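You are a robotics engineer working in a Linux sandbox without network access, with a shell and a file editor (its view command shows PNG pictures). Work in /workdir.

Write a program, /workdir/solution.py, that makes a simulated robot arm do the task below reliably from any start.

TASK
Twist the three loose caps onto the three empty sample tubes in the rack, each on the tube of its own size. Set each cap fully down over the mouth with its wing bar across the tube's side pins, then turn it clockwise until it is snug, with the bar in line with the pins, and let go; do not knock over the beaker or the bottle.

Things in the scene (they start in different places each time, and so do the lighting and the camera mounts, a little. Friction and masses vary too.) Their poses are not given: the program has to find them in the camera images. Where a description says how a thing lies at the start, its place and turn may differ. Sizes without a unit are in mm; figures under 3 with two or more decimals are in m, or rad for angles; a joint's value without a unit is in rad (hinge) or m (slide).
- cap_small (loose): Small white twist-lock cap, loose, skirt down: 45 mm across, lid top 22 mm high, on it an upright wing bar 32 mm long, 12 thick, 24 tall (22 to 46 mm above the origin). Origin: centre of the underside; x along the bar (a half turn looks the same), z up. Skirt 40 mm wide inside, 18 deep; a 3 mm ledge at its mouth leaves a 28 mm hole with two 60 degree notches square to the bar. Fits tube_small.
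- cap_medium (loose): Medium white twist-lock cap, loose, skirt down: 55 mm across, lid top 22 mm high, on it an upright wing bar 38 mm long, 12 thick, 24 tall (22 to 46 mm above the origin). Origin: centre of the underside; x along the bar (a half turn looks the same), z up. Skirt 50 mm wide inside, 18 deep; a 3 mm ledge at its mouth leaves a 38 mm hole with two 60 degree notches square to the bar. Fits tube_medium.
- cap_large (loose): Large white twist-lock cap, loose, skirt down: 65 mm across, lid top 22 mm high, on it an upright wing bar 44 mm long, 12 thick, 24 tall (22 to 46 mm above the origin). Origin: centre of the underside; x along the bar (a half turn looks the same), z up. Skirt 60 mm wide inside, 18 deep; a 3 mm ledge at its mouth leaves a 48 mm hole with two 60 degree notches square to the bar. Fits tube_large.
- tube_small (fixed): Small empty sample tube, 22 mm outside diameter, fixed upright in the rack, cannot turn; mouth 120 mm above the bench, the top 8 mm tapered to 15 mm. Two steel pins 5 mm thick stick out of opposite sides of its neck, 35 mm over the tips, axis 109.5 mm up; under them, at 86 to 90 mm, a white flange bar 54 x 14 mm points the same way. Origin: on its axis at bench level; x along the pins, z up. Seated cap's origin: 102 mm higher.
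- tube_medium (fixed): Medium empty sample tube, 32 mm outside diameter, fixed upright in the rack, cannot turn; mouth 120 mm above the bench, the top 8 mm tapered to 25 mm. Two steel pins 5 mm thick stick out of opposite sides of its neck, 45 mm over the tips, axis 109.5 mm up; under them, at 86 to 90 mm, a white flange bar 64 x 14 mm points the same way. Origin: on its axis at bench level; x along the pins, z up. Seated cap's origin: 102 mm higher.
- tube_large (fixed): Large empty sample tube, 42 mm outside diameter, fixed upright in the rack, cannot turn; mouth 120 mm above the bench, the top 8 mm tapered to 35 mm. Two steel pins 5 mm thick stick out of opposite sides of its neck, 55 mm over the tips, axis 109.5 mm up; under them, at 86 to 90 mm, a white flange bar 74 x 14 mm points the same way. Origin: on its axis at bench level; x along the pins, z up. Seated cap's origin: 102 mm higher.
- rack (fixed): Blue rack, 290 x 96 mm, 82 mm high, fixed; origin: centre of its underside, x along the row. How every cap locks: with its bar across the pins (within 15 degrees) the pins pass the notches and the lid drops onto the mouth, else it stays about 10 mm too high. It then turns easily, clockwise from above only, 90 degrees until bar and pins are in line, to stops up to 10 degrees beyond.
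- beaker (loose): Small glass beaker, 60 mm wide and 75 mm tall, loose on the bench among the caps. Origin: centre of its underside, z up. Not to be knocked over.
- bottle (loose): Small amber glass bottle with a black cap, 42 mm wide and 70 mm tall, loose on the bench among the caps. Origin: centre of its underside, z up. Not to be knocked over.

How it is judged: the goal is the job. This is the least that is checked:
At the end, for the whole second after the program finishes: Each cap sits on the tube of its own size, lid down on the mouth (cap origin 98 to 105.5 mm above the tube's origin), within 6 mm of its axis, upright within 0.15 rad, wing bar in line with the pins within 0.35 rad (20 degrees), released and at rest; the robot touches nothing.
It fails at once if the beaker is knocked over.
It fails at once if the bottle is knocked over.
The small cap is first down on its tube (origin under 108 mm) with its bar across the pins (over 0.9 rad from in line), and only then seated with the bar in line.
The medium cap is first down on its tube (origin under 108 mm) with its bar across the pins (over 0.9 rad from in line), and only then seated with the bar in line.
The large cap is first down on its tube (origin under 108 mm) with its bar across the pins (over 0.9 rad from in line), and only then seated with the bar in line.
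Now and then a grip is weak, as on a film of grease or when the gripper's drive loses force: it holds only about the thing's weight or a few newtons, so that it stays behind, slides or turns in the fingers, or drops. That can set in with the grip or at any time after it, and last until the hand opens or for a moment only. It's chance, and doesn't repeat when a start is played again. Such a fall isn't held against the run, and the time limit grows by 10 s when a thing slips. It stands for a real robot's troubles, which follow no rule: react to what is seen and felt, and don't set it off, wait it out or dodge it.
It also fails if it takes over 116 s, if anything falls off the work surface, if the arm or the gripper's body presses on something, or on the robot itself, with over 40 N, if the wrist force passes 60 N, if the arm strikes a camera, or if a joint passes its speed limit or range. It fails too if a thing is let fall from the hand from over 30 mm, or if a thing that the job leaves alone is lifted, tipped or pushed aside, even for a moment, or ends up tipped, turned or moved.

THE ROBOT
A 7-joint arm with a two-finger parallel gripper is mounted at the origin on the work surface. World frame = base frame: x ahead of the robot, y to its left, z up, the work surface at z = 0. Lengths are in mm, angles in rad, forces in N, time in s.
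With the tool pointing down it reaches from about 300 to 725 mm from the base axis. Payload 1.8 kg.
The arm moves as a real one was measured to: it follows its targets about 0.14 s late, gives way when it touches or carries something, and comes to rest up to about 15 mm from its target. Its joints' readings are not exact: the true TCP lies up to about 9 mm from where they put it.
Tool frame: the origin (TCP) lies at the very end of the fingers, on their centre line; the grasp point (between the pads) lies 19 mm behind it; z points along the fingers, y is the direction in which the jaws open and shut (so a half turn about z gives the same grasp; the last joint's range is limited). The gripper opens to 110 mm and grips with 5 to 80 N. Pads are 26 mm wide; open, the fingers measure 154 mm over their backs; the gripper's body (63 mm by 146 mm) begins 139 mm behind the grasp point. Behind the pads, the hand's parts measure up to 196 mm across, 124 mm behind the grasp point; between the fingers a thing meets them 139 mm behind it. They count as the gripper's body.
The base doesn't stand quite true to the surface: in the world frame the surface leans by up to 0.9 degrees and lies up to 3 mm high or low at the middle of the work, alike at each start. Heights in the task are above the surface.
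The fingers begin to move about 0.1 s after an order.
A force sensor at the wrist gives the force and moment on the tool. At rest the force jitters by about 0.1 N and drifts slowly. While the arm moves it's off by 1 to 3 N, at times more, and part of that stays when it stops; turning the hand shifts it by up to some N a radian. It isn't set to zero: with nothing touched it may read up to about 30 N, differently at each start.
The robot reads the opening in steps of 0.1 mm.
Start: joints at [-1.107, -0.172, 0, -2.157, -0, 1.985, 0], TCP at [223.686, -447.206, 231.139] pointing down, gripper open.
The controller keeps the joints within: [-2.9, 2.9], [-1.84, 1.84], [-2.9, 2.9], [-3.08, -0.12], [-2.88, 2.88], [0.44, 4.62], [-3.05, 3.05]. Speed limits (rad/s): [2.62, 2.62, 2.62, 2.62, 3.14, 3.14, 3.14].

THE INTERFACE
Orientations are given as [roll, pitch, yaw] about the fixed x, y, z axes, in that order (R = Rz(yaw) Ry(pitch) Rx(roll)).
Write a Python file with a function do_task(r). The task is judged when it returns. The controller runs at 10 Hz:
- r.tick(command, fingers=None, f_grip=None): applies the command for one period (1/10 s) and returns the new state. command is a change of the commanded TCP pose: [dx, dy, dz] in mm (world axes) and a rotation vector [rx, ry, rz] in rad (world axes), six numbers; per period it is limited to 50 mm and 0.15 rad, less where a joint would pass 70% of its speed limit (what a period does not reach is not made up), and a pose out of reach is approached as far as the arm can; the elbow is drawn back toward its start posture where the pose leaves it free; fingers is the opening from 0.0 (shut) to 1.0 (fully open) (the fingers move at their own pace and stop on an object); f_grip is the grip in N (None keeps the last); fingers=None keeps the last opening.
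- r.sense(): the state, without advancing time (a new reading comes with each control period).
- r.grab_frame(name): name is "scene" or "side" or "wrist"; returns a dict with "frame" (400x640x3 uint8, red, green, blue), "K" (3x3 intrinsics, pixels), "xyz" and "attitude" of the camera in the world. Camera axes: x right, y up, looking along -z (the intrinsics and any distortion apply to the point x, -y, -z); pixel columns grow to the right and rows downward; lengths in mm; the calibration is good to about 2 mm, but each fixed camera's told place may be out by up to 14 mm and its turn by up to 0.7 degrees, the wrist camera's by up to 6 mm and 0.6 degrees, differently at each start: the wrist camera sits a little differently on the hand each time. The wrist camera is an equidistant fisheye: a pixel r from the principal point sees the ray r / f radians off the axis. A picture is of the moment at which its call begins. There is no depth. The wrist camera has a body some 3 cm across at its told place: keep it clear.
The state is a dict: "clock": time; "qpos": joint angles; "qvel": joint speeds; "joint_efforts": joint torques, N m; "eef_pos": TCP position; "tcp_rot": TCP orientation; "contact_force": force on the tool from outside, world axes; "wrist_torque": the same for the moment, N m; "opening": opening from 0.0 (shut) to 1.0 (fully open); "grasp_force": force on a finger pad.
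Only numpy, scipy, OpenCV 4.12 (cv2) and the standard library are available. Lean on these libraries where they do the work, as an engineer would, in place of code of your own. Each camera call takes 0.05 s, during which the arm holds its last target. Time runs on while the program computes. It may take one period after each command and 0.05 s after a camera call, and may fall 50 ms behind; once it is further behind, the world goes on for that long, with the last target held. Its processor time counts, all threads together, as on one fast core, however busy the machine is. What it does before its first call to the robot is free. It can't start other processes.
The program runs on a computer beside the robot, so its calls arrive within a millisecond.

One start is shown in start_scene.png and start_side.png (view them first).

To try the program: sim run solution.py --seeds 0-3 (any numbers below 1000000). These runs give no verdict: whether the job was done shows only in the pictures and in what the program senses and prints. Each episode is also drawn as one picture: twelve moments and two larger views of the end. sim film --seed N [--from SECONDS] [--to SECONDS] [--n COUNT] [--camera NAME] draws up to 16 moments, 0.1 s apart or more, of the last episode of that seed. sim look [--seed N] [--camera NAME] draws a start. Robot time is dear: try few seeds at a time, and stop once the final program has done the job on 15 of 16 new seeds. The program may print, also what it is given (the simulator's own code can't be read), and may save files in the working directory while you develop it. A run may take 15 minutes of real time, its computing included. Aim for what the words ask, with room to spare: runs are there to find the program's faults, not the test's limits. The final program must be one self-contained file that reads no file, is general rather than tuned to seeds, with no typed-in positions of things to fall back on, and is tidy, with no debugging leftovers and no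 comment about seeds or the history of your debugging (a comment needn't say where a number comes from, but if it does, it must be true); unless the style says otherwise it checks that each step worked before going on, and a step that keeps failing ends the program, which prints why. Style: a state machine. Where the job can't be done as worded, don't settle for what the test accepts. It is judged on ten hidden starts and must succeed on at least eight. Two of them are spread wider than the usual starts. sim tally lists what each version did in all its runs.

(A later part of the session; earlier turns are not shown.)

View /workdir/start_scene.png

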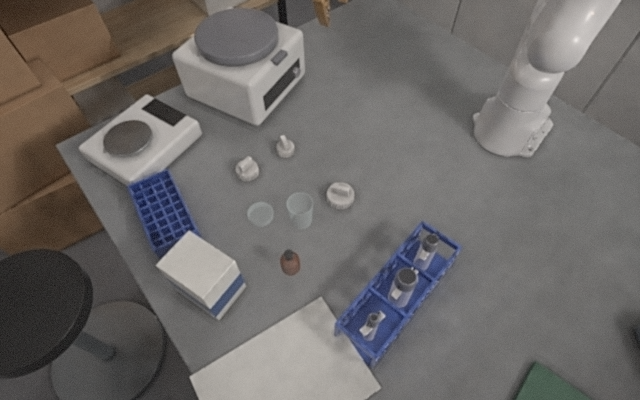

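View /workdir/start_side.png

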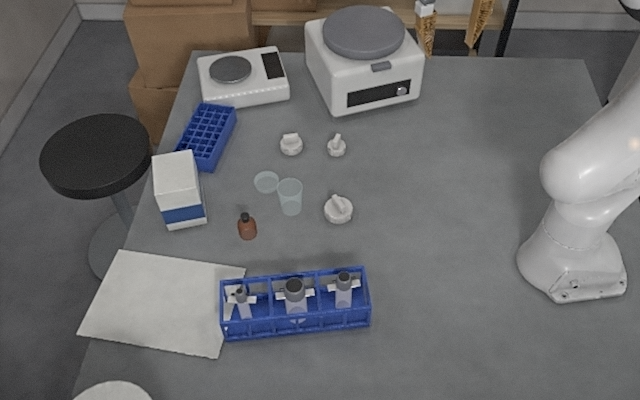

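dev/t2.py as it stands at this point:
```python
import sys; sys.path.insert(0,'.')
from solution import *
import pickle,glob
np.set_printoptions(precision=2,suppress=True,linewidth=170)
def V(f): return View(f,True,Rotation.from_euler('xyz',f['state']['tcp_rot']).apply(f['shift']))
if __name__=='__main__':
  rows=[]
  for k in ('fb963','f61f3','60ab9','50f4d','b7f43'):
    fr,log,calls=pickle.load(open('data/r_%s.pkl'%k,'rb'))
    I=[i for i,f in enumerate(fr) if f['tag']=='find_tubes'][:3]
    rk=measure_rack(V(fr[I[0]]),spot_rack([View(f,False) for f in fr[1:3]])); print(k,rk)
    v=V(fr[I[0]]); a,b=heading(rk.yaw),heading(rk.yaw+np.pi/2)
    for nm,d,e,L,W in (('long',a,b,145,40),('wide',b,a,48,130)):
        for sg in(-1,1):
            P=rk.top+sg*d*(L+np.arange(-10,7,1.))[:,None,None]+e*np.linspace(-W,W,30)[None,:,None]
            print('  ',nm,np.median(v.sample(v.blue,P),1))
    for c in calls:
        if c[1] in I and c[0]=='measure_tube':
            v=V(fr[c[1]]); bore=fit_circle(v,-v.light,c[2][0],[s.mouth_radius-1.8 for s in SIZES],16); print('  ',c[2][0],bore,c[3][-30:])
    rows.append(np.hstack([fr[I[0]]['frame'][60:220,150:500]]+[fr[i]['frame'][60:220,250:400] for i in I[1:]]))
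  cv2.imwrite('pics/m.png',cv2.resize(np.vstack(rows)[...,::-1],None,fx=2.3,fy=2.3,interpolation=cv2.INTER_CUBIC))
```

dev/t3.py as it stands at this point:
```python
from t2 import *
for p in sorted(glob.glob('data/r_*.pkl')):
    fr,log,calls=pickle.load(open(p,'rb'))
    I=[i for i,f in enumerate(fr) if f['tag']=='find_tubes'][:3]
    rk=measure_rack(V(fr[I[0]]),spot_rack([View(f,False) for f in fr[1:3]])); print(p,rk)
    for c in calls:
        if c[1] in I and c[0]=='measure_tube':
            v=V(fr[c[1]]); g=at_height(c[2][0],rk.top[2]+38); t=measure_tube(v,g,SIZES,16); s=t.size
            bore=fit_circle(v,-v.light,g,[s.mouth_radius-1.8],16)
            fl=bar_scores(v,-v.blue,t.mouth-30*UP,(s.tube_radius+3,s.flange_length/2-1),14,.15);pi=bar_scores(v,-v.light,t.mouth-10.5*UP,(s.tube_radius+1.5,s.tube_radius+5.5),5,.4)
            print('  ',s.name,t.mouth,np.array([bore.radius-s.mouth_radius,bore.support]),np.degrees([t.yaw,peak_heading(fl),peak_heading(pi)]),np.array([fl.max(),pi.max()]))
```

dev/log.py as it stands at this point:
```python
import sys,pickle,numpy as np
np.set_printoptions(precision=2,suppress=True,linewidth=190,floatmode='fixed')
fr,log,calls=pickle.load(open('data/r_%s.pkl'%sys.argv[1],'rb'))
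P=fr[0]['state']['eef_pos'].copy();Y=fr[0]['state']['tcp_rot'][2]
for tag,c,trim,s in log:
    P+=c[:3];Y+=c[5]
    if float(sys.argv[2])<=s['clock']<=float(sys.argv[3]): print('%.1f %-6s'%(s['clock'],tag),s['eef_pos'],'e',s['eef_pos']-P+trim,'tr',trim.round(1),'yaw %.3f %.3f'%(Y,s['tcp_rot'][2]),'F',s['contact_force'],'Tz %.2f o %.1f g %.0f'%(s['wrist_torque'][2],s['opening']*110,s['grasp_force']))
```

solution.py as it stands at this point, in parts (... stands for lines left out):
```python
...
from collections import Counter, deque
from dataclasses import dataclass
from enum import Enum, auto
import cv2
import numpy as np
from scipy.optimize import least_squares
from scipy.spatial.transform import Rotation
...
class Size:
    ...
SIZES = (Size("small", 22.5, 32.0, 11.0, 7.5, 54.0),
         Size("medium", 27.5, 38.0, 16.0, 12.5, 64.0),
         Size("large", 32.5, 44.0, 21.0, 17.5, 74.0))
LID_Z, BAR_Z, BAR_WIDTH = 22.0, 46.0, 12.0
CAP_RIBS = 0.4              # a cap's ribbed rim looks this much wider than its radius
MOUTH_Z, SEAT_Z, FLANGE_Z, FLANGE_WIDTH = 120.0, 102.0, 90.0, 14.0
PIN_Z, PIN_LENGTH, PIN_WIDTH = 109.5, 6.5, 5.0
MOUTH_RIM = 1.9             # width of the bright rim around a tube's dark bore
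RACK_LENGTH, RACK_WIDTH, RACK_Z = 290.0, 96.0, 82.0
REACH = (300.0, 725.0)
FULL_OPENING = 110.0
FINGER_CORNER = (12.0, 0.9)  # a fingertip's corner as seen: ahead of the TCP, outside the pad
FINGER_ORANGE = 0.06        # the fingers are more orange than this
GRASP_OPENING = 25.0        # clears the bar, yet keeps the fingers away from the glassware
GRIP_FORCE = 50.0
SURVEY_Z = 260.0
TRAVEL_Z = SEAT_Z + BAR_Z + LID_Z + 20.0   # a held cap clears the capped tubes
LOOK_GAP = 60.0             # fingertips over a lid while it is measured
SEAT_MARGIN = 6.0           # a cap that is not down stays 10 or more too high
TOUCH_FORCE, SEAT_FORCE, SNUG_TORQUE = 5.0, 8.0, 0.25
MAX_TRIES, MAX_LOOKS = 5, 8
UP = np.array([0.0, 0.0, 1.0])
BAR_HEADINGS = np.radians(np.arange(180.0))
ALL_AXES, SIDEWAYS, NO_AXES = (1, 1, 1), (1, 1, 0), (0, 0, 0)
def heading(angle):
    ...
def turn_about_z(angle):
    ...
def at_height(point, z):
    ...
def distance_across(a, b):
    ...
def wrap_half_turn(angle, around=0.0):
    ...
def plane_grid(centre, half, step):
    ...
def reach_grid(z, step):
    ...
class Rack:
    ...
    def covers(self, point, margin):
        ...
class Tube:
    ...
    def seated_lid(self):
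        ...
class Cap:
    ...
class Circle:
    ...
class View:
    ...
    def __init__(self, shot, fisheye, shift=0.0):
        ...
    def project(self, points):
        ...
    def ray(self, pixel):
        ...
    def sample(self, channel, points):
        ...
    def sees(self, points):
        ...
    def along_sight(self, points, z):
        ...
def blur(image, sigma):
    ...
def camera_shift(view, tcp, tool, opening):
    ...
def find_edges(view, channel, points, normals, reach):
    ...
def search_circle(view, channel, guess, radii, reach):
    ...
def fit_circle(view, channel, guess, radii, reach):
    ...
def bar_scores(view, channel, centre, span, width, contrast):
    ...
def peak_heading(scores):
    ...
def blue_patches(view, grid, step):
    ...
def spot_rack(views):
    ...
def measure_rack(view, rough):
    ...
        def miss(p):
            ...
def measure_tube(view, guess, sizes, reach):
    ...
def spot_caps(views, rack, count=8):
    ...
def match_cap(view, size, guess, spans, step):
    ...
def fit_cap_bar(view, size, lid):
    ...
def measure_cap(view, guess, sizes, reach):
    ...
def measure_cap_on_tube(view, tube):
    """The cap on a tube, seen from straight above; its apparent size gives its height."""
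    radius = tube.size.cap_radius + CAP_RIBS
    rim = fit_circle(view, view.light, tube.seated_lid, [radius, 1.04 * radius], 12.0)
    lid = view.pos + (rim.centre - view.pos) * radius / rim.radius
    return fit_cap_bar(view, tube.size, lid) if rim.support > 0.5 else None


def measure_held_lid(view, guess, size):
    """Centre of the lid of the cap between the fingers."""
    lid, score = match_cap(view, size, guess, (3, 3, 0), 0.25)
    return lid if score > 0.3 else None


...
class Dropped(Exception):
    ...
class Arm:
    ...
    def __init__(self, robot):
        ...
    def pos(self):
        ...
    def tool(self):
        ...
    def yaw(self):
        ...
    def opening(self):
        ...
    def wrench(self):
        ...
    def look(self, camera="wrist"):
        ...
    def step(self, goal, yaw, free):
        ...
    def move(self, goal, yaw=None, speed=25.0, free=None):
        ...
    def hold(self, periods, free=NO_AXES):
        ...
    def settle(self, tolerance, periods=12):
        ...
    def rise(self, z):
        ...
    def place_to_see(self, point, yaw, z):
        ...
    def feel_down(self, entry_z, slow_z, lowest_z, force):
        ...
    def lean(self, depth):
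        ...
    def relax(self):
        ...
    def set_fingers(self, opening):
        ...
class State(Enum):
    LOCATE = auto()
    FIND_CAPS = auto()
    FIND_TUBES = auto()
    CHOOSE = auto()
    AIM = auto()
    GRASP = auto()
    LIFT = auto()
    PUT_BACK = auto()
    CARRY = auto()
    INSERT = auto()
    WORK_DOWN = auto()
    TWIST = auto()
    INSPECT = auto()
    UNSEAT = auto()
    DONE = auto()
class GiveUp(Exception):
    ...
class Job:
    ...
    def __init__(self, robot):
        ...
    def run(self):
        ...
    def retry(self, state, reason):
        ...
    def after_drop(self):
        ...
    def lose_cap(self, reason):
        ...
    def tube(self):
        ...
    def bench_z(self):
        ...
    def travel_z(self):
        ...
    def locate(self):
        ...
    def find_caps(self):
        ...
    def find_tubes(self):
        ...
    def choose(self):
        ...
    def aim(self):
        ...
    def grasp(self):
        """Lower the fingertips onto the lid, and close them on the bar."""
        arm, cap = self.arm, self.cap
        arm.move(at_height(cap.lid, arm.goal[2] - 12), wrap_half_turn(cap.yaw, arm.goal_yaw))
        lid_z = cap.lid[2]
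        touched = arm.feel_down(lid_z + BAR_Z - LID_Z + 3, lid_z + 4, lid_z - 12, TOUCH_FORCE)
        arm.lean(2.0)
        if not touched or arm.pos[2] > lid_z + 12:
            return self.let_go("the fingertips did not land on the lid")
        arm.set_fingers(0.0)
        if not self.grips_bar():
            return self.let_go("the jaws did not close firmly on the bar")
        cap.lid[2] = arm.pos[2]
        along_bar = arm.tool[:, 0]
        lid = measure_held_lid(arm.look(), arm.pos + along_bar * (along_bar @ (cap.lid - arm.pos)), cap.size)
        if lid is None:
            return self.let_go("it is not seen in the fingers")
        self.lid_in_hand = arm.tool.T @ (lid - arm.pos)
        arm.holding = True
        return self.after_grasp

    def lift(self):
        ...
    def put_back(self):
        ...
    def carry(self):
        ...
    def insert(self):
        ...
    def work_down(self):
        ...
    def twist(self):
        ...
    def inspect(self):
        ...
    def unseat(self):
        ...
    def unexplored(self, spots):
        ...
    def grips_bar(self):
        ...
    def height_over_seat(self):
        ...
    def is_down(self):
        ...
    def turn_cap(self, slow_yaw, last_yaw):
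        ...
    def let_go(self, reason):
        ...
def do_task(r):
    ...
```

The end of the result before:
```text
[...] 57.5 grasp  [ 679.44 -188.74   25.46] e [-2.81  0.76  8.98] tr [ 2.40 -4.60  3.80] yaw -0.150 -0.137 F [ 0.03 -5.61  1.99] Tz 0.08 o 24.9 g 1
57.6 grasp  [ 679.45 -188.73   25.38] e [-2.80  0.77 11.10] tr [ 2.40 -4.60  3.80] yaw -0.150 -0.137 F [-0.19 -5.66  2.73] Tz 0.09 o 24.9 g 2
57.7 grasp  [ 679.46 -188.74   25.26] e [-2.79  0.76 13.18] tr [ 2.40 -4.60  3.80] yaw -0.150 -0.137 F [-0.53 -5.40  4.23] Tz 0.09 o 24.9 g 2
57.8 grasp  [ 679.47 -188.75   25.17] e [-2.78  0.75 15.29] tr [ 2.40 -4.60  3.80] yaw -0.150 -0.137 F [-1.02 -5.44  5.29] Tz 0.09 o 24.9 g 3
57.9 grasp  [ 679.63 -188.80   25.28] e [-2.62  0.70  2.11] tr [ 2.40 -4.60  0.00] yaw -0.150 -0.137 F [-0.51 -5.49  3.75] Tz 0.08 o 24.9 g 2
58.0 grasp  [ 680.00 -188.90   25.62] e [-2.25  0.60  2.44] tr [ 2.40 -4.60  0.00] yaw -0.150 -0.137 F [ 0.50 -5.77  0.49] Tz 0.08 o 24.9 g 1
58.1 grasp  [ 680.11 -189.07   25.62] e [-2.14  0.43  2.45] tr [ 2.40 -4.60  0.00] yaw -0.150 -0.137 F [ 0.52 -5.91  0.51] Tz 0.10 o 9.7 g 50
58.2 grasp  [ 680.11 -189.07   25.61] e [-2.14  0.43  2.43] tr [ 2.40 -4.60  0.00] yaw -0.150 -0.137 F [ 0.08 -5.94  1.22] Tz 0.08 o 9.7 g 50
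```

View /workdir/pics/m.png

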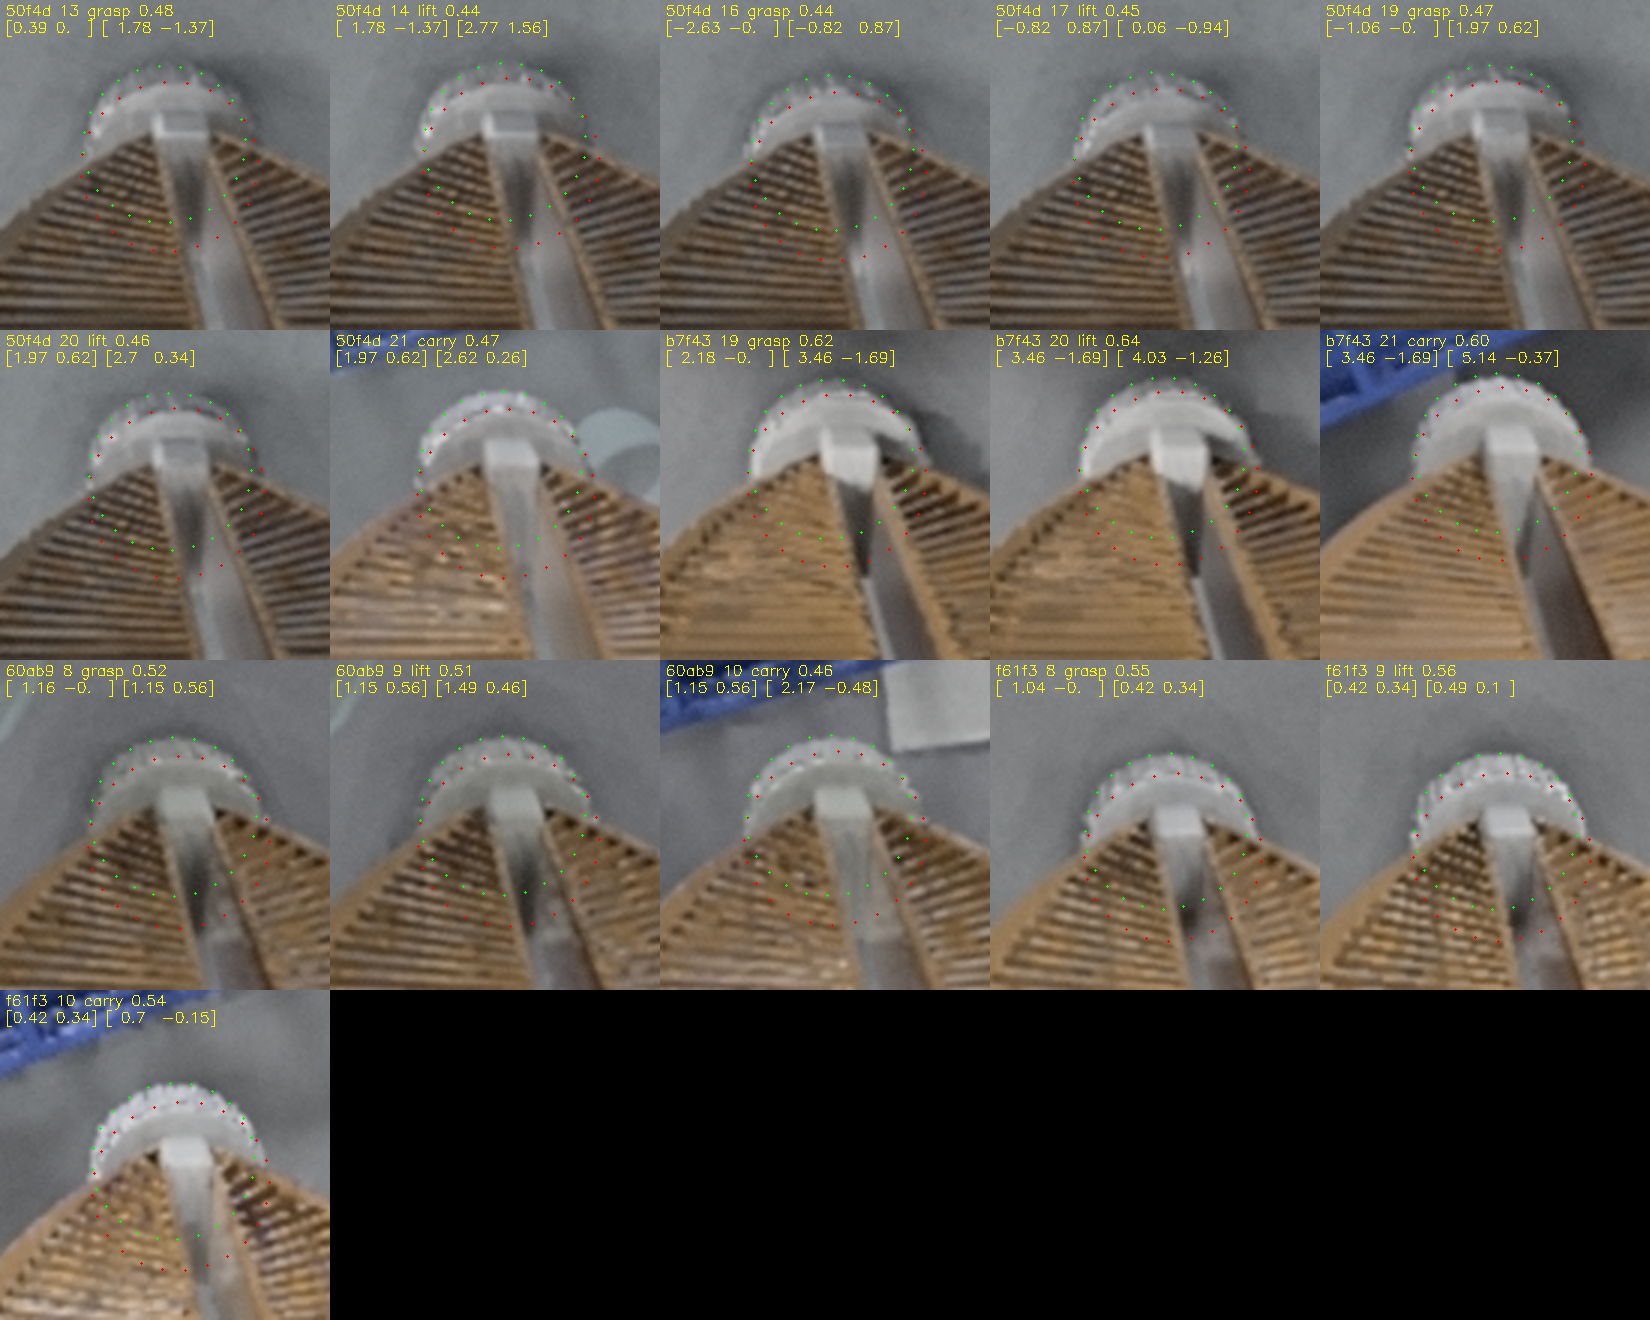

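```bash
cd /workdir; cat > dev/t5.py <<'E'
from t2 import *
def scores(view,size,lids):
    guess=lids[len(lids)//2]
    normals = heading(np.linspace(0, 2 * np.pi, 96, endpoint=False))
    lid_rim = size.cap_radius * normals
    skirt_rim = lid_rim - LID_Z * UP
    exposed = np.linalg.norm(view.along_sight(guess + skirt_rim, guess[2]) - guess, axis=1) > size.cap_radius + 0.5
    rims, normals = np.vstack([lid_rim, skirt_rim[exposed]]), np.vstack([normals, normals[exposed]])
    nearby = guess + rims[:, None] + 3 * heading(np.arange(6) * np.pi / 3)
    ok = (view.sample(view.orange, nearby).max(1) < FINGER_ORANGE)&(normals@(view.pos-guess)>20)
    rims,normals=rims[ok],normals[ok]
    a,b=(view.sample(view.light, lids[:, None] + rims + gap * normals) for gap in (-0.8, 0.8)); c=np.abs(a-b)
    return np.mean(c/(c+.12),1)
def patch(v,p,R,s,x0,m):
    X,Y=np.meshgrid(np.arange(x0+s.bar_length/2-5-m,x0+s.cap_radius+2+m,.5),np.arange(-10,10.1,.5))
    return v.sample(v.light,p+np.dstack([X,Y,0*X])@R.T)
for p_ in sorted(glob.glob('data/r_*.pkl')):
    fr,log,calls=pickle.load(open(p_,'rb')); out=''
    for c in calls:
        if c[0]=='measure_held_lid':
            f=fr[c[1]]; v=V(f); s=[s for s in SIZES if s.name==c[2][1]][0]; R=Rotation.from_euler('xyz',f['state']['tcp_rot']).as_matrix(); p=f['state']['eef_pos']
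            if f['tag']=='grasp': x0=(R.T@(c[2][0]-p))[0]; out+='\n%s %-6s pred %.1f '%(p_[7:12],s.name,x0); T=patch(v,p,R,s,x0,0)
            xs=np.arange(-6,6.1,.25); sc=scores(v,s,p+(x0+xs)[:,None]*R[:,0])
            m=cv2.matchTemplate(patch(v,p,R,s,x0,6),T,cv2.TM_CCOEFF_NORMED)[0]
            out+=' | %s %+.2f (%.2f) ncc %+.1f (%.2f)'%(f['tag'],xs[sc.argmax()],sc.max(),m.argmax()*.5-6,m.max())
    print(out,end='')
E
python3 dev/t5.py
cat > dev/entry.py <<'E'
import sys,pickle,numpy as np,glob
np.set_printoptions(precision=1,suppress=True,linewidth=190,floatmode='fixed')
for k in sys.argv[1:]:
    fr,log,calls=pickle.load(open('data/r_%s.pkl'%k,'rb'))
    P=fr[0]['state']['eef_pos'].copy(); seg=[];prev=np.zeros(3)
    for tag,c,trim,s in log:
        P+=c[:3]
        if not seg or seg[-1][0]!=tag: seg.append((tag,[]))
        seg[-1][1].append((s['eef_pos'][2],np.hypot(*(s['eef_pos']-P+trim)[:2])))
    o=k
    for tag,a in seg:
        if tag in('grasp','insert'):
            a=np.array(a); h=a[:,0]-a[-1,0]; e=lambda z:a[np.argmin(abs(h-z)),1]
            o+=' | %s %.1fs %s'%(tag[0],len(a)/10,np.array([e(24 if tag=='grasp' else 18),e(10),e(2)]))
    print(o)
E
echo; python3 dev/entry.py f61f3 60ab9 50f4d b7f43
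```

```text

50f4d large  pred -1.5  | grasp +0.50 (0.56) ncc +0.0 (1.00) | lift +0.50 (0.56) ncc +0.0 (0.98) | carry +2.00 (0.56) ncc +4.0 (0.65)
50f4d small  pred 0.4  | grasp +1.75 (0.50) ncc +0.0 (1.00) | lift +1.75 (0.45) ncc +0.0 (0.98)
50f4d small  pred -2.6  | grasp +1.50 (0.45) ncc +0.0 (1.00) | lift +2.25 (0.46) ncc +0.0 (0.99)
50f4d small  pred -1.1  | grasp +3.50 (0.51) ncc +0.0 (1.00) | lift +3.75 (0.48) ncc +0.0 (1.00) | carry +4.50 (0.49) ncc +4.0 (0.60)
50f4d medium pred 1.1  | grasp +0.00 (0.57) ncc +0.0 (1.00) | lift -0.25 (0.56) ncc +0.0 (0.96) | carry +0.75 (0.44) ncc +0.0 (0.71)
60ab9 small  pred 1.2  | grasp +0.00 (0.52) ncc +0.0 (1.00) | lift +0.25 (0.50) ncc +0.0 (0.95) | carry +0.25 (0.46) ncc +0.0 (0.82)
60ab9 large  pred -1.4  | grasp -1.25 (0.57) ncc +0.0 (1.00) | lift -1.50 (0.57) ncc +0.0 (0.96) | carry -1.75 (0.56) ncc +0.5 (0.90)
60ab9 medium pred 0.8  | grasp -0.25 (0.58) ncc +0.0 (1.00) | lift +0.75 (0.56) ncc +0.0 (0.92) | carry +0.50 (0.53) ncc +0.0 (0.86)
b7f43 medium pred -0.4  | grasp -0.50 (0.57) ncc +0.0 (1.00) | lift +0.25 (0.53) ncc +0.0 (0.96) | carry +0.75 (0.61) ncc +0.0 (0.94)
b7f43 large  pred 0.4  | grasp -0.75 (0.60) ncc +0.0 (1.00) | lift -0.25 (0.57) ncc +0.5 (0.98) | carry -1.50 (0.45) ncc +0.0 (0.64)
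b7f43 small  pred 2.2  | grasp +2.00 (0.55) ncc +0.0 (1.00) | lift +2.00 (0.58) ncc +0.0 (0.99) | carry +3.00 (0.58) ncc +3.0 (0.64)
f61f3 small  pred 1.0  | grasp -0.75 (0.53) ncc +0.0 (1.00) | lift -0.50 (0.54) ncc +0.0 (0.92) | carry -0.75 (0.53) ncc +0.0 (0.78)
f61f3 large  pred -1.9  | grasp +0.50 (0.59) ncc +0.0 (1.00) | lift +0.50 (0.58) ncc +0.0 (0.96) | carry +0.75 (0.57) ncc +0.5 (0.75)
f61f3 medium pred -0.9  | grasp -0.25 (0.55) ncc +0.0 (1.00) | lift +0.75 (0.52) ncc +0.0 (0.97) | carry +1.00 (0.54) ncc +0.0 (0.90)
fb963 medium pred -1.1  | grasp +0.25 (0.52) ncc +0.0 (1.00) | lift +1.25 (0.49) ncc +0.0 (0.97) | carry +0.00 (0.49) ncc -4.5 (0.51)
fb963 large  pred 1.4  | grasp +0.00 (0.58) ncc +0.0 (1.00) | lift +0.00 (0.55) ncc +0.0 (0.98) | carry -0.25 (0.54) ncc +0.0 (0.98)
fb963 small  pred -0.6  | grasp +0.25 (0.53) ncc +0.0 (1.00) | lift +0.50 (0.51) ncc +0.0 (0.98) | carry -0.25 (0.49) ncc -3.5 (0.61)
f61f3 | g 2.5s [1.0 0.3 0.5] | i 3.7s [0.4 0.3 0.1] | g 2.5s [0.8 0.3 0.8] | i 4.9s [2.1 0.3 0.2] | g 2.3s [1.1 0.7 0.9] | i 4.5s [0.7 0.5 0.3]
60ab9 | g 2.3s [0.5 0.2 0.2] | i 4.3s [1.1 2.2 0.8] | g 2.7s [4.9 4.8 4.8] | i 4.9s [1.0 0.6 0.5] | g 2.4s [0.8 0.3 0.2] | i 6.0s [0.9 1.3 0.6]
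50f4d | g 2.2s [0.8 0.7 0.5] | i 4.3s [0.6 0.7 0.3] | g 2.9s [3.1 1.8 1.6] | g 3.1s [0.2 1.3 1.7] | g 3.4s [3.1 1.5 1.2] | i 4.5s [1.9 1.4 0.4] | g 2.9s [0.2 0.4 0.3] | i 5.3s [1.6 0.7 1.5]
b7f43 | g 3.2s [0.4 0.8 0.6] | i 3.7s [0.2 0.2 0.1] | g 3.2s [0.2 0.4 0.4] | i 5.3s [2.7 2.7 1.1] | g 3.0s [4.2 3.6 3.5] | i 4.3s [0.6 0.4 0.3]
```

```bash
cd /workdir; python3 dev/log.py 60ab9 30.6 33.6 | cut -c1-150;  python3 dev/log.py 60ab9 58 64 | cut -c1-150
```

```text
30.6 aim    [ 716.19 -121.86  113.35] e [ 6.19  0.64 19.02] tr [ 3.80 -4.30  3.80] yaw 2.249 2.234 F [ 1.65 -1.61  0.53] Tz -0.01 o 24.9 g 0
30.7 aim    [ 715.72 -121.58   99.16] e [ 5.72  0.92 13.03] tr [ 3.80 -4.30  3.80] yaw 2.249 2.234 F [2.25 0.22 0.27] Tz -0.02 o 24.9 g 0
30.8 aim    [ 715.14 -121.37   88.96] e [5.14 1.13 5.86] tr [ 2.50 -4.50  3.80] yaw 2.249 2.234 F [ 1.86 -0.04 -0.30] Tz -0.02 o 24.9 g 0
30.9 aim    [ 714.31 -121.47   83.55] e [4.31 1.03 0.44] tr [ 1.40 -4.70  3.80] yaw 2.249 2.234 F [ 2.21 -0.45 -0.73] Tz -0.02 o 24.9 g 0
31.0 aim    [ 713.85 -121.96   82.14] e [ 3.85  0.54 -0.96] tr [ 0.40 -5.00  3.80] yaw 2.249 2.235 F [ 2.14 -0.20 -0.20] Tz -0.01 o 24.9 g 0
31.1 aim    [ 714.12 -122.67   82.19] e [ 4.12 -0.17 -0.92] tr [-0.40 -5.10  3.80] yaw 2.249 2.235 F [ 2.02 -0.50  0.07] Tz -0.02 o 24.9 g 0
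31.2 grasp  [ 714.33 -123.49   82.13] e [ 4.76 -0.95  0.90] tr [-1.30 -5.00  3.80] yaw 2.250 2.235 F [ 1.73 -0.10  0.38] Tz -0.01 o 24.9 g 0
31.4 grasp  [ 714.32 -123.81   80.97] e [ 5.70 -1.18  3.86] tr [-2.30 -4.80  3.80] yaw 2.253 2.236 F [ 2.07 -0.40  0.22] Tz -0.01 o 24.9 g 0
31.4 grasp  [ 713.74 -123.99   77.87] e [ 6.06 -1.28  4.88] tr [-3.30 -4.50  3.80] yaw 2.255 2.238 F [ 2.49 -0.60  0.53] Tz -0.01 o 24.9 g 0
31.6 grasp  [ 712.37 -124.01   73.38] e [ 5.12 -1.26  2.27] tr [-4.30 -4.20  3.80] yaw 2.257 2.240 F [ 2.12 -0.06  0.05] Tz -0.01 o 24.9 g 0
31.6 grasp  [ 710.75 -123.92   69.23] e [ 3.50 -1.17 -1.08] tr [-5.20 -3.90  3.80] yaw 2.257 2.242 F [ 1.60 -0.10  0.66] Tz -0.01 o 24.9 g 0
31.8 grasp  [ 709.55 -123.80   66.56] e [ 2.30 -1.05 -2.95] tr [-5.90 -3.70  3.80] yaw 2.257 2.242 F [ 2.29 -0.87 -0.34] Tz -0.01 o 24.9 g 0
31.9 grasp  [ 708.74 -123.69   65.40] e [ 1.49 -0.94 -3.31] tr [-6.40 -3.40  3.80] yaw 2.257 2.243 F [ 2.06 -0.40 -0.53] Tz -0.02 o 24.9 g 0
31.9 grasp  [ 708.15 -123.60   65.13] e [ 0.90 -0.85 -2.78] tr [-6.80 -3.20  3.80] yaw 2.257 2.243 F [ 2.26 -0.42  0.24] Tz -0.01 o 24.9 g 0
32.0 grasp  [ 707.72 -123.53   64.74] e [ 0.47 -0.78  2.83] tr [-7.00 -3.00  3.80] yaw 2.257 2.243 F [ 2.00 -0.29  0.46] Tz -0.02 o 24.9 g 0
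32.1 grasp  [ 707.33 -123.47   62.44] e [ 0.08 -0.72  6.53] tr [-7.10 -2.90  3.80] yaw 2.257 2.243 F [ 1.82 -0.38  0.59] Tz -0.01 o 24.9 g 0
32.2 grasp  [ 706.04 -123.27   58.35] e [-1.21 -0.52  8.44] tr [-7.10 -2.70  3.80] yaw 2.257 2.243 F [ 2.21 -0.67 -0.04] Tz -0.02 o 24.9 g 0
32.4 grasp  [ 704.21 -122.96   53.57] e [-3.04 -0.21  9.67] tr [-6.80 -2.60  3.80] yaw 2.257 2.243 F [ 1.84 -0.69  0.09] Tz -0.01 o 24.9 g 0
32.5 grasp  [ 702.40 -122.65   49.17] e [-4.85  0.10  6.06] tr [-6.20 -2.60  3.80] yaw 2.257 2.243 F [ 1.69 -0.76 -0.08] Tz -0.01 o 24.9 g 0
32.5 grasp  [ 701.40 -122.45   46.18] e [-5.85  0.30  8.59] tr [-5.10 -2.60  3.80] yaw 2.257 2.243 F [ 1.42 -0.66 -0.26] Tz -0.01 o 24.9 g 0
32.6 grasp  [ 701.65 -122.46   43.42] e [-5.60  0.29 10.60] tr [-3.80 -2.60  3.80] yaw 2.257 2.243 F [ 2.25 -0.64  0.64] Tz -0.01 o 24.9 g 0
32.8 grasp  [ 702.18 -122.52   39.59] e [-5.07  0.23 10.84] tr [-2.60 -2.70  3.80] yaw 2.257 2.243 F [ 1.87 -0.01  0.72] Tz -0.01 o 24.9 g 0
32.9 grasp  [ 702.44 -122.53   34.91] e [-4.81  0.22  9.29] tr [-1.50 -2.80  3.80] yaw 2.257 2.243 F [ 1.47 -0.04  0.37] Tz -0.01 o 24.9 g 0
33.0 grasp  [ 702.50 -122.51   30.37] e [-4.75  0.24  6.94] tr [-0.40 -2.80  3.80] yaw 2.257 2.243 F [ 1.81 -1.33  0.16] Tz -0.02 o 24.9 g 0
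33.0 grasp  [ 702.47 -122.49   26.76] e [-4.78  0.26  5.54] tr [ 0.60 -2.90  3.80] yaw 2.257 2.243 F [ 2.13 -0.81  0.12] Tz -0.01 o 24.9 g 0
33.1 grasp  [ 703.00 -122.58   25.97] e [-4.25  0.17  6.95] tr [ 1.70 -2.90  3.80] yaw 2.257 2.243 F [ 1.56 -0.59  2.79] Tz -0.01 o 24.9 g 1
33.2 grasp  [ 703.31 -122.65   25.96] e [-3.94  0.10  9.13] tr [ 2.60 -3.00  3.80] yaw 2.257 2.243 F [ 1.64 -0.14  2.66] Tz -0.01 o 24.9 g 1
33.4 grasp  [ 703.43 -122.67   25.83] e [-3.82  0.08 11.21] tr [ 2.60 -3.00  3.80] yaw 2.257 2.243 F [ 1.29 -0.57  3.80] Tz -0.02 o 24.9 g 2
33.5 grasp  [ 703.46 -122.68   25.69] e [-3.79  0.07 13.26] tr [ 2.60 -3.00  3.80] yaw 2.257 2.243 F [ 0.95 -0.31  5.29] Tz -0.01 o 24.9 g 3
33.5 grasp  [ 703.66 -122.72   25.86] e [-3.59  0.03  2.18] tr [ 2.60 -3.00  0.00] yaw 2.257 2.243 F [ 1.25 -0.60  3.99] Tz -0.00 o 24.9 g 2
58.0 insert [564.14  62.85 189.58] e [ 1.22 -2.79 -1.52] tr [ 3.60 -2.20  2.50] yaw 1.628 1.639 F [ 1.55 -0.50 -0.63] Tz -0.01 o 9.7 g 51
58.1 insert [563.81  64.62 189.53] e [ 3.39 -8.73 -1.58] tr [ 3.60 -2.30  2.90] yaw 1.630 1.639 F [ 1.58 -0.74 -0.49] Tz -0.01 o 9.7 g 51
58.2 insert [562.91  69.72 189.45] e [  6.03 -14.54  -1.66] tr [ 3.50 -2.30  3.20] yaw 1.631 1.639 F [ 1.53 -1.41 -0.51] Tz -0.01 o 9.7 g 51
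58.4 insert [561.34  78.85 189.36] e [  8.51 -17.91  -1.75] tr [ 3.50 -2.30  3.20] yaw 1.633 1.641 F [ 1.57 -2.23 -0.53] Tz -0.02 o 9.7 g 51
58.5 insert [559.15  91.01 189.27] e [ 10.38 -18.25  -1.84] tr [ 3.50 -2.30  3.20] yaw 1.635 1.643 F [ 2.47 -0.31 -1.16] Tz -0.02 o 9.7 g 51
58.5 insert [556.50 104.46 189.20] e [ 11.27 -15.70  -1.90] tr [ 3.50 -2.30  3.20] yaw 1.637 1.645 F [ 1.77 -0.50  0.47] Tz -0.01 o 9.7 g 51
58.6 insert [553.73 117.20 189.16] e [ 10.99 -10.67  -1.95] tr [ 3.50 -2.30  3.20] yaw 1.638 1.648 F [ 2.28 -0.54 -0.75] Tz -0.01 o 9.7 g 51
58.8 insert [551.37 127.11 189.13] e [ 9.58 -3.69 -1.98] tr [ 3.50 -2.30  3.20] yaw 1.639 1.650 F [ 1.88  0.72 -1.31] Tz -0.02 o 9.7 g 51
58.9 insert [549.90 132.63 189.09] e [ 8.12  1.84 -2.02] tr [ 1.90 -3.00  3.70] yaw 1.639 1.652 F [ 1.68  1.13 -0.59] Tz -0.02 o 9.7 g 51
59.0 insert [549.26 134.00 189.01] e [ 7.47  3.21 -2.10] tr [ 0.20 -3.80  3.70] yaw 1.639 1.653 F [ 1.87  0.15 -0.28] Tz -0.01 o 9.7 g 51
59.0 insert [549.18 132.87 188.83] e [ 7.40  2.08 -2.27] tr [-1.50 -4.50  3.70] yaw 1.639 1.651 F [ 2.05 -0.17 -0.45] Tz -0.02 o 9.7 g 51
59.1 insert [549.05 131.09 188.28] e [ 7.26  0.30 -2.82] tr [-3.10 -4.90  3.70] yaw 1.639 1.648 F [ 1.49  0.02 -0.41] Tz -0.02 o 9.7 g 51
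59.2 insert [548.25 129.78 187.60] e [ 6.47 -1.01 -3.51] tr [-4.70 -5.00  3.70] yaw 1.639 1.646 F [ 2.09 -0.50 -0.54] Tz -0.01 o 9.7 g 51
59.4 insert [546.88 129.26 187.20] e [ 5.09 -1.53 -3.91] tr [-6.10 -4.80  3.70] yaw 1.639 1.646 F [ 1.97 -0.66 -0.53] Tz -0.01 o 9.7 g 51
59.5 insert [545.29 129.33 187.20] e [ 3.50 -1.46 -3.91] tr [-7.20 -4.40  3.70] yaw 1.639 1.647 F [ 1.84 -0.72 -0.39] Tz -0.01 o 9.7 g 51
59.5 insert [543.76 129.65 187.45] e [ 1.98 -1.14 -3.66] tr [-8.00 -4.10  3.70] yaw 1.639 1.648 F [ 1.76 -0.40 -0.26] Tz -0.02 o 9.7 g 51
59.6 insert [542.53 129.93 187.74] e [ 0.74 -0.86 -3.37] tr [-8.40 -3.80  3.70] yaw 1.639 1.649 F [ 2.17 -0.48 -0.22] Tz -0.02 o 9.7 g 51
59.8 insert [541.67 130.08 187.94] e [-0.12 -0.71 -3.17] tr [-8.60 -3.70  3.70] yaw 1.639 1.650 F [ 1.71 -0.05 -0.40] Tz -0.02 o 9.7 g 51
59.9 insert [540.94 130.06 187.67] e [-0.85 -0.73  2.56] tr [-8.60 -3.50  3.70] yaw 1.639 1.650 F [ 1.73 -0.38  0.04] Tz -0.02 o 9.7 g 51
60.0 insert [539.20 129.67 185.51] e [-2.59 -1.12  6.40] tr [-8.40 -3.30  3.70] yaw 1.639 1.651 F [1.72 0.81 0.04] Tz -0.02 o 9.7 g 51
60.0 insert [537.63 129.27 181.79] e [-4.15 -1.52  3.49] tr [-7.80 -3.10  3.70] yaw 1.639 1.650 F [ 1.65 -0.78 -0.45] Tz -0.02 o 9.7 g 51
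60.1 insert [536.30 128.97 178.78] e [-5.48 -1.82  1.27] tr [-6.90 -2.80  3.70] yaw 1.639 1.650 F [ 1.85  0.05 -0.03] Tz -0.02 o 9.7 g 51
60.2 insert [535.86 128.94 177.52] e [-5.92 -1.85  0.81] tr [-5.70 -2.40  3.70] yaw 1.639 1.651 F [ 1.50  0.09 -0.83] Tz -0.02 o 9.7 g 51
60.4 insert [536.20 129.11 177.48] e [-5.59 -1.69  1.57] tr [-4.40 -2.00  3.70] yaw 1.639 1.651 F [ 1.76 -0.25 -0.72] Tz -0.01 o 9.7 g 51
60.5 insert [536.71 129.30 177.60] e [-5.07 -1.50  2.50] tr [-3.20 -1.60  3.70] yaw 1.639 1.651 F [ 1.66 -0.04 -0.19] Tz -0.01 o 9.7 g 51
60.5 insert [537.12 129.44 177.70] e [-4.67 -1.35  3.39] tr [-2.10 -1.30  3.70] yaw 1.639 1.651 F [ 1.33 -0.18 -0.08] Tz -0.02 o 9.7 g 51
60.6 insert [537.51 129.57 177.69] e [-4.28 -1.23  4.19] tr [-1.00 -1.00  3.70] yaw 1.639 1.651 F [ 1.88 -0.35 -0.35] Tz -0.02 o 9.7 g 51
60.8 insert [537.94 129.71 177.28] e [-3.84 -1.08  4.58] tr [-0.10 -0.70  3.70] yaw 1.639 1.651 F [ 2.21 -0.13 -0.31] Tz -0.02 o 9.7 g 51
60.9 insert [538.41 129.89 176.39] e [-3.38 -0.91  4.48] tr [ 0.80 -0.40  3.70] yaw 1.639 1.651 F [ 1.94 -0.36 -0.25] Tz -0.02 o 9.7 g 51
61.0 insert [538.87 130.07 175.20] e [-2.92 -0.73  4.10] tr [ 1.50 -0.20  3.70] yaw 1.639 1.651 F [ 1.83 -0.33 -0.13] Tz -0.02 o 9.7 g 51
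61.0 insert [539.30 130.23 173.95] e [-2.49 -0.57  3.64] tr [ 2.10 -0.10  3.70] yaw 1.639 1.651 F [ 1.95 -0.24 -0.17] Tz -0.02 o 9.7 g 51
61.1 insert [539.70 130.34 172.80] e [-2.09 -0.45  3.29] tr [2.70 0.00 3.70] yaw 1.639 1.651 F [ 1.57 -0.50 -0.20] Tz -0.01 o 9.7 g 51
61.2 insert [540.07 130.44 171.80] e [-1.71 -0.35  3.10] tr [3.20 0.10 3.70] yaw 1.639 1.651 F [ 1.47 -0.41 -0.01] Tz -0.01 o 9.7 g 51
61.4 insert [540.41 130.51 170.93] e [-1.37 -0.28  3.03] tr [3.50 0.20 3.70] yaw 1.639 1.651 F [ 1.54 -0.45 -0.08] Tz -0.01 o 9.7 g 51
61.5 insert [540.93 130.64 169.96] e [-0.85 -0.16  8.06] tr [3.80 0.30 3.70] yaw 1.639 1.651 F [ 2.00 -0.60  0.48] Tz -0.01 o 9.7 g 51
61.5 insert [542.25 131.01 167.70] e [ 0.46  0.22 11.79] tr [4.00 0.30 3.70] yaw 1.639 1.651 F [ 1.26 -1.29  1.08] Tz -0.01 o 9.7 g 51
61.6 insert [543.79 131.47 163.32] e [ 2.01  0.68 13.41] tr [3.90 0.30 3.70] yaw 1.639 1.651 F [1.13 0.18 1.12] Tz -0.02 o 9.7 g 51
61.8 insert [544.54 131.72 157.32] e [2.75 0.92 8.21] tr [3.50 0.10 3.70] yaw 1.639 1.651 F [ 2.07  0.12 -0.42] Tz -0.01 o 9.7 g 51
61.9 insert [544.30 131.68 152.40] e [2.51 0.89 4.09] tr [ 2.90 -0.10  3.70] yaw 1.639 1.650 F [ 1.93 -0.05 -0.60] Tz -0.01 o 9.7 g 51
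62.0 insert [543.92 131.54 149.96] e [2.14 0.75 2.45] tr [ 2.30 -0.30  3.70] yaw 1.639 1.650 F [ 2.07 -0.18 -0.44] Tz -0.02 o 9.7 g 51
62.0 insert [543.69 131.41 149.30] e [1.91 0.61 2.59] tr [ 1.80 -0.40  3.70] yaw 1.639 1.650 F [ 1.94 -0.57 -0.08] Tz -0.02 o 9.7 g 51
62.1 insert [543.71 131.36 149.00] e [1.93 0.56 3.09] tr [ 1.40 -0.60  3.70] yaw 1.639 1.650 F [ 1.79 -0.29  0.04] Tz -0.01 o 9.7 g 51
62.2 insert [543.62 131.27 148.48] e [1.83 0.47 3.38] tr [ 1.00 -0.70  3.70] yaw 1.639 1.650 F [ 2.29 -0.55 -0.22] Tz -0.02 o 9.7 g 51
62.4 insert [543.35 131.15 147.72] e [1.57 0.35 3.41] tr [ 0.60 -0.80  3.70] yaw 1.639 1.650 F [ 1.71 -0.01 -0.40] Tz -0.02 o 9.7 g 51
62.5 insert [542.98 131.00 146.81] e [1.20 0.20 3.30] tr [ 0.30 -0.90  3.70] yaw 1.639 1.650 F [ 1.69 -0.00  0.01] Tz -0.02 o 9.7 g 51
62.5 insert [542.64 130.88 145.84] e [0.85 0.08 4.76] tr [-0.00 -0.90  3.70] yaw 1.639 1.650 F [ 1.94 -0.50 -0.15] Tz -0.02 o 9.7 g 51
62.6 insert [542.30 130.77 144.48] e [ 0.52 -0.03  5.60] tr [-0.20 -0.90  3.70] yaw 1.639 1.650 F [ 1.98 -0.32  0.07] Tz -0.01 o 9.7 g 51
62.8 insert [541.77 130.62 142.75] e [-0.02 -0.17  6.07] tr [-0.30 -0.90  3.70] yaw 1.639 1.650 F [ 2.09  0.23 -0.54] Tz -0.01 o 9.7 g 51
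62.9 insert [541.16 130.47 140.92] e [-0.62 -0.32  6.44] tr [-0.30 -0.90  3.70] yaw 1.639 1.650 F [ 2.08 -0.32  0.26] Tz -0.02 o 9.7 g 51
63.0 insert [540.73 130.37 139.01] e [-1.06 -0.42  6.73] tr [-0.20 -0.80  3.70] yaw 1.639 1.650 F [ 2.51  0.20 -0.24] Tz -0.01 o 9.7 g 51
63.0 insert [540.58 130.38 136.98] e [-1.21 -0.42  6.90] tr [ 0.10 -0.70  3.70] yaw 1.639 1.650 F [ 1.38 -0.25  0.06] Tz -0.01 o 9.7 g 51
63.1 insert [540.68 130.43 134.83] e [-1.11 -0.37  6.95] tr [ 0.30 -0.60  3.70] yaw 1.639 1.650 F [ 1.27  0.12 -0.25] Tz -0.01 o 9.7 g 51
63.2 insert [540.91 130.52 132.57] e [-0.87 -0.28  6.89] tr [ 0.60 -0.60  3.70] yaw 1.639 1.650 F [ 2.12 -0.26 -0.12] Tz -0.02 o 9.7 g 51
63.4 insert [541.21 130.60 130.28] e [-0.58 -0.19  6.80] tr [ 0.80 -0.50  3.70] yaw 1.639 1.650 F [ 1.62 -0.39 -0.32] Tz -0.01 o 9.7 g 51
63.5 insert [541.48 130.69 128.00] e [-0.31 -0.11  6.72] tr [ 0.90 -0.50  3.70] yaw 1.639 1.650 F [ 1.94 -0.02  0.07] Tz -0.01 o 9.7 g 51
63.5 insert [542.07 130.82 127.70] e [0.29 0.03 8.63] tr [ 1.00 -0.40  3.70] yaw 1.639 1.650 F [ 1.22 -0.44  1.36] Tz -0.01 o 9.7 g 51
63.6 insert [542.38 130.87 127.63] e [ 0.60  0.08 10.75] tr [ 0.90 -0.40  3.70] yaw 1.639 1.650 F [ 0.74 -0.42  3.43] Tz -0.01 o 9.7 g 51
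63.8 insert [542.73 130.94 127.58] e [ 0.94  0.14 12.90] tr [ 0.80 -0.50  3.70] yaw 1.639 1.650 F [ 0.53 -0.78  4.87] Tz -0.02 o 9.7 g 51
63.9 insert [543.09 131.01 127.53] e [ 1.31  0.21 15.06] tr [ 0.80 -0.50  3.70] yaw 1.639 1.650 F [ 0.24 -0.47  6.34] Tz -0.01 o 9.7 g 51
64.0 insert [543.33 131.06 127.48] e [ 1.54  0.27 17.21] tr [ 0.80 -0.50  3.70] yaw 1.639 1.650 F [-0.50 -0.59  8.15] Tz -0.01 o 9.7 g 51
```

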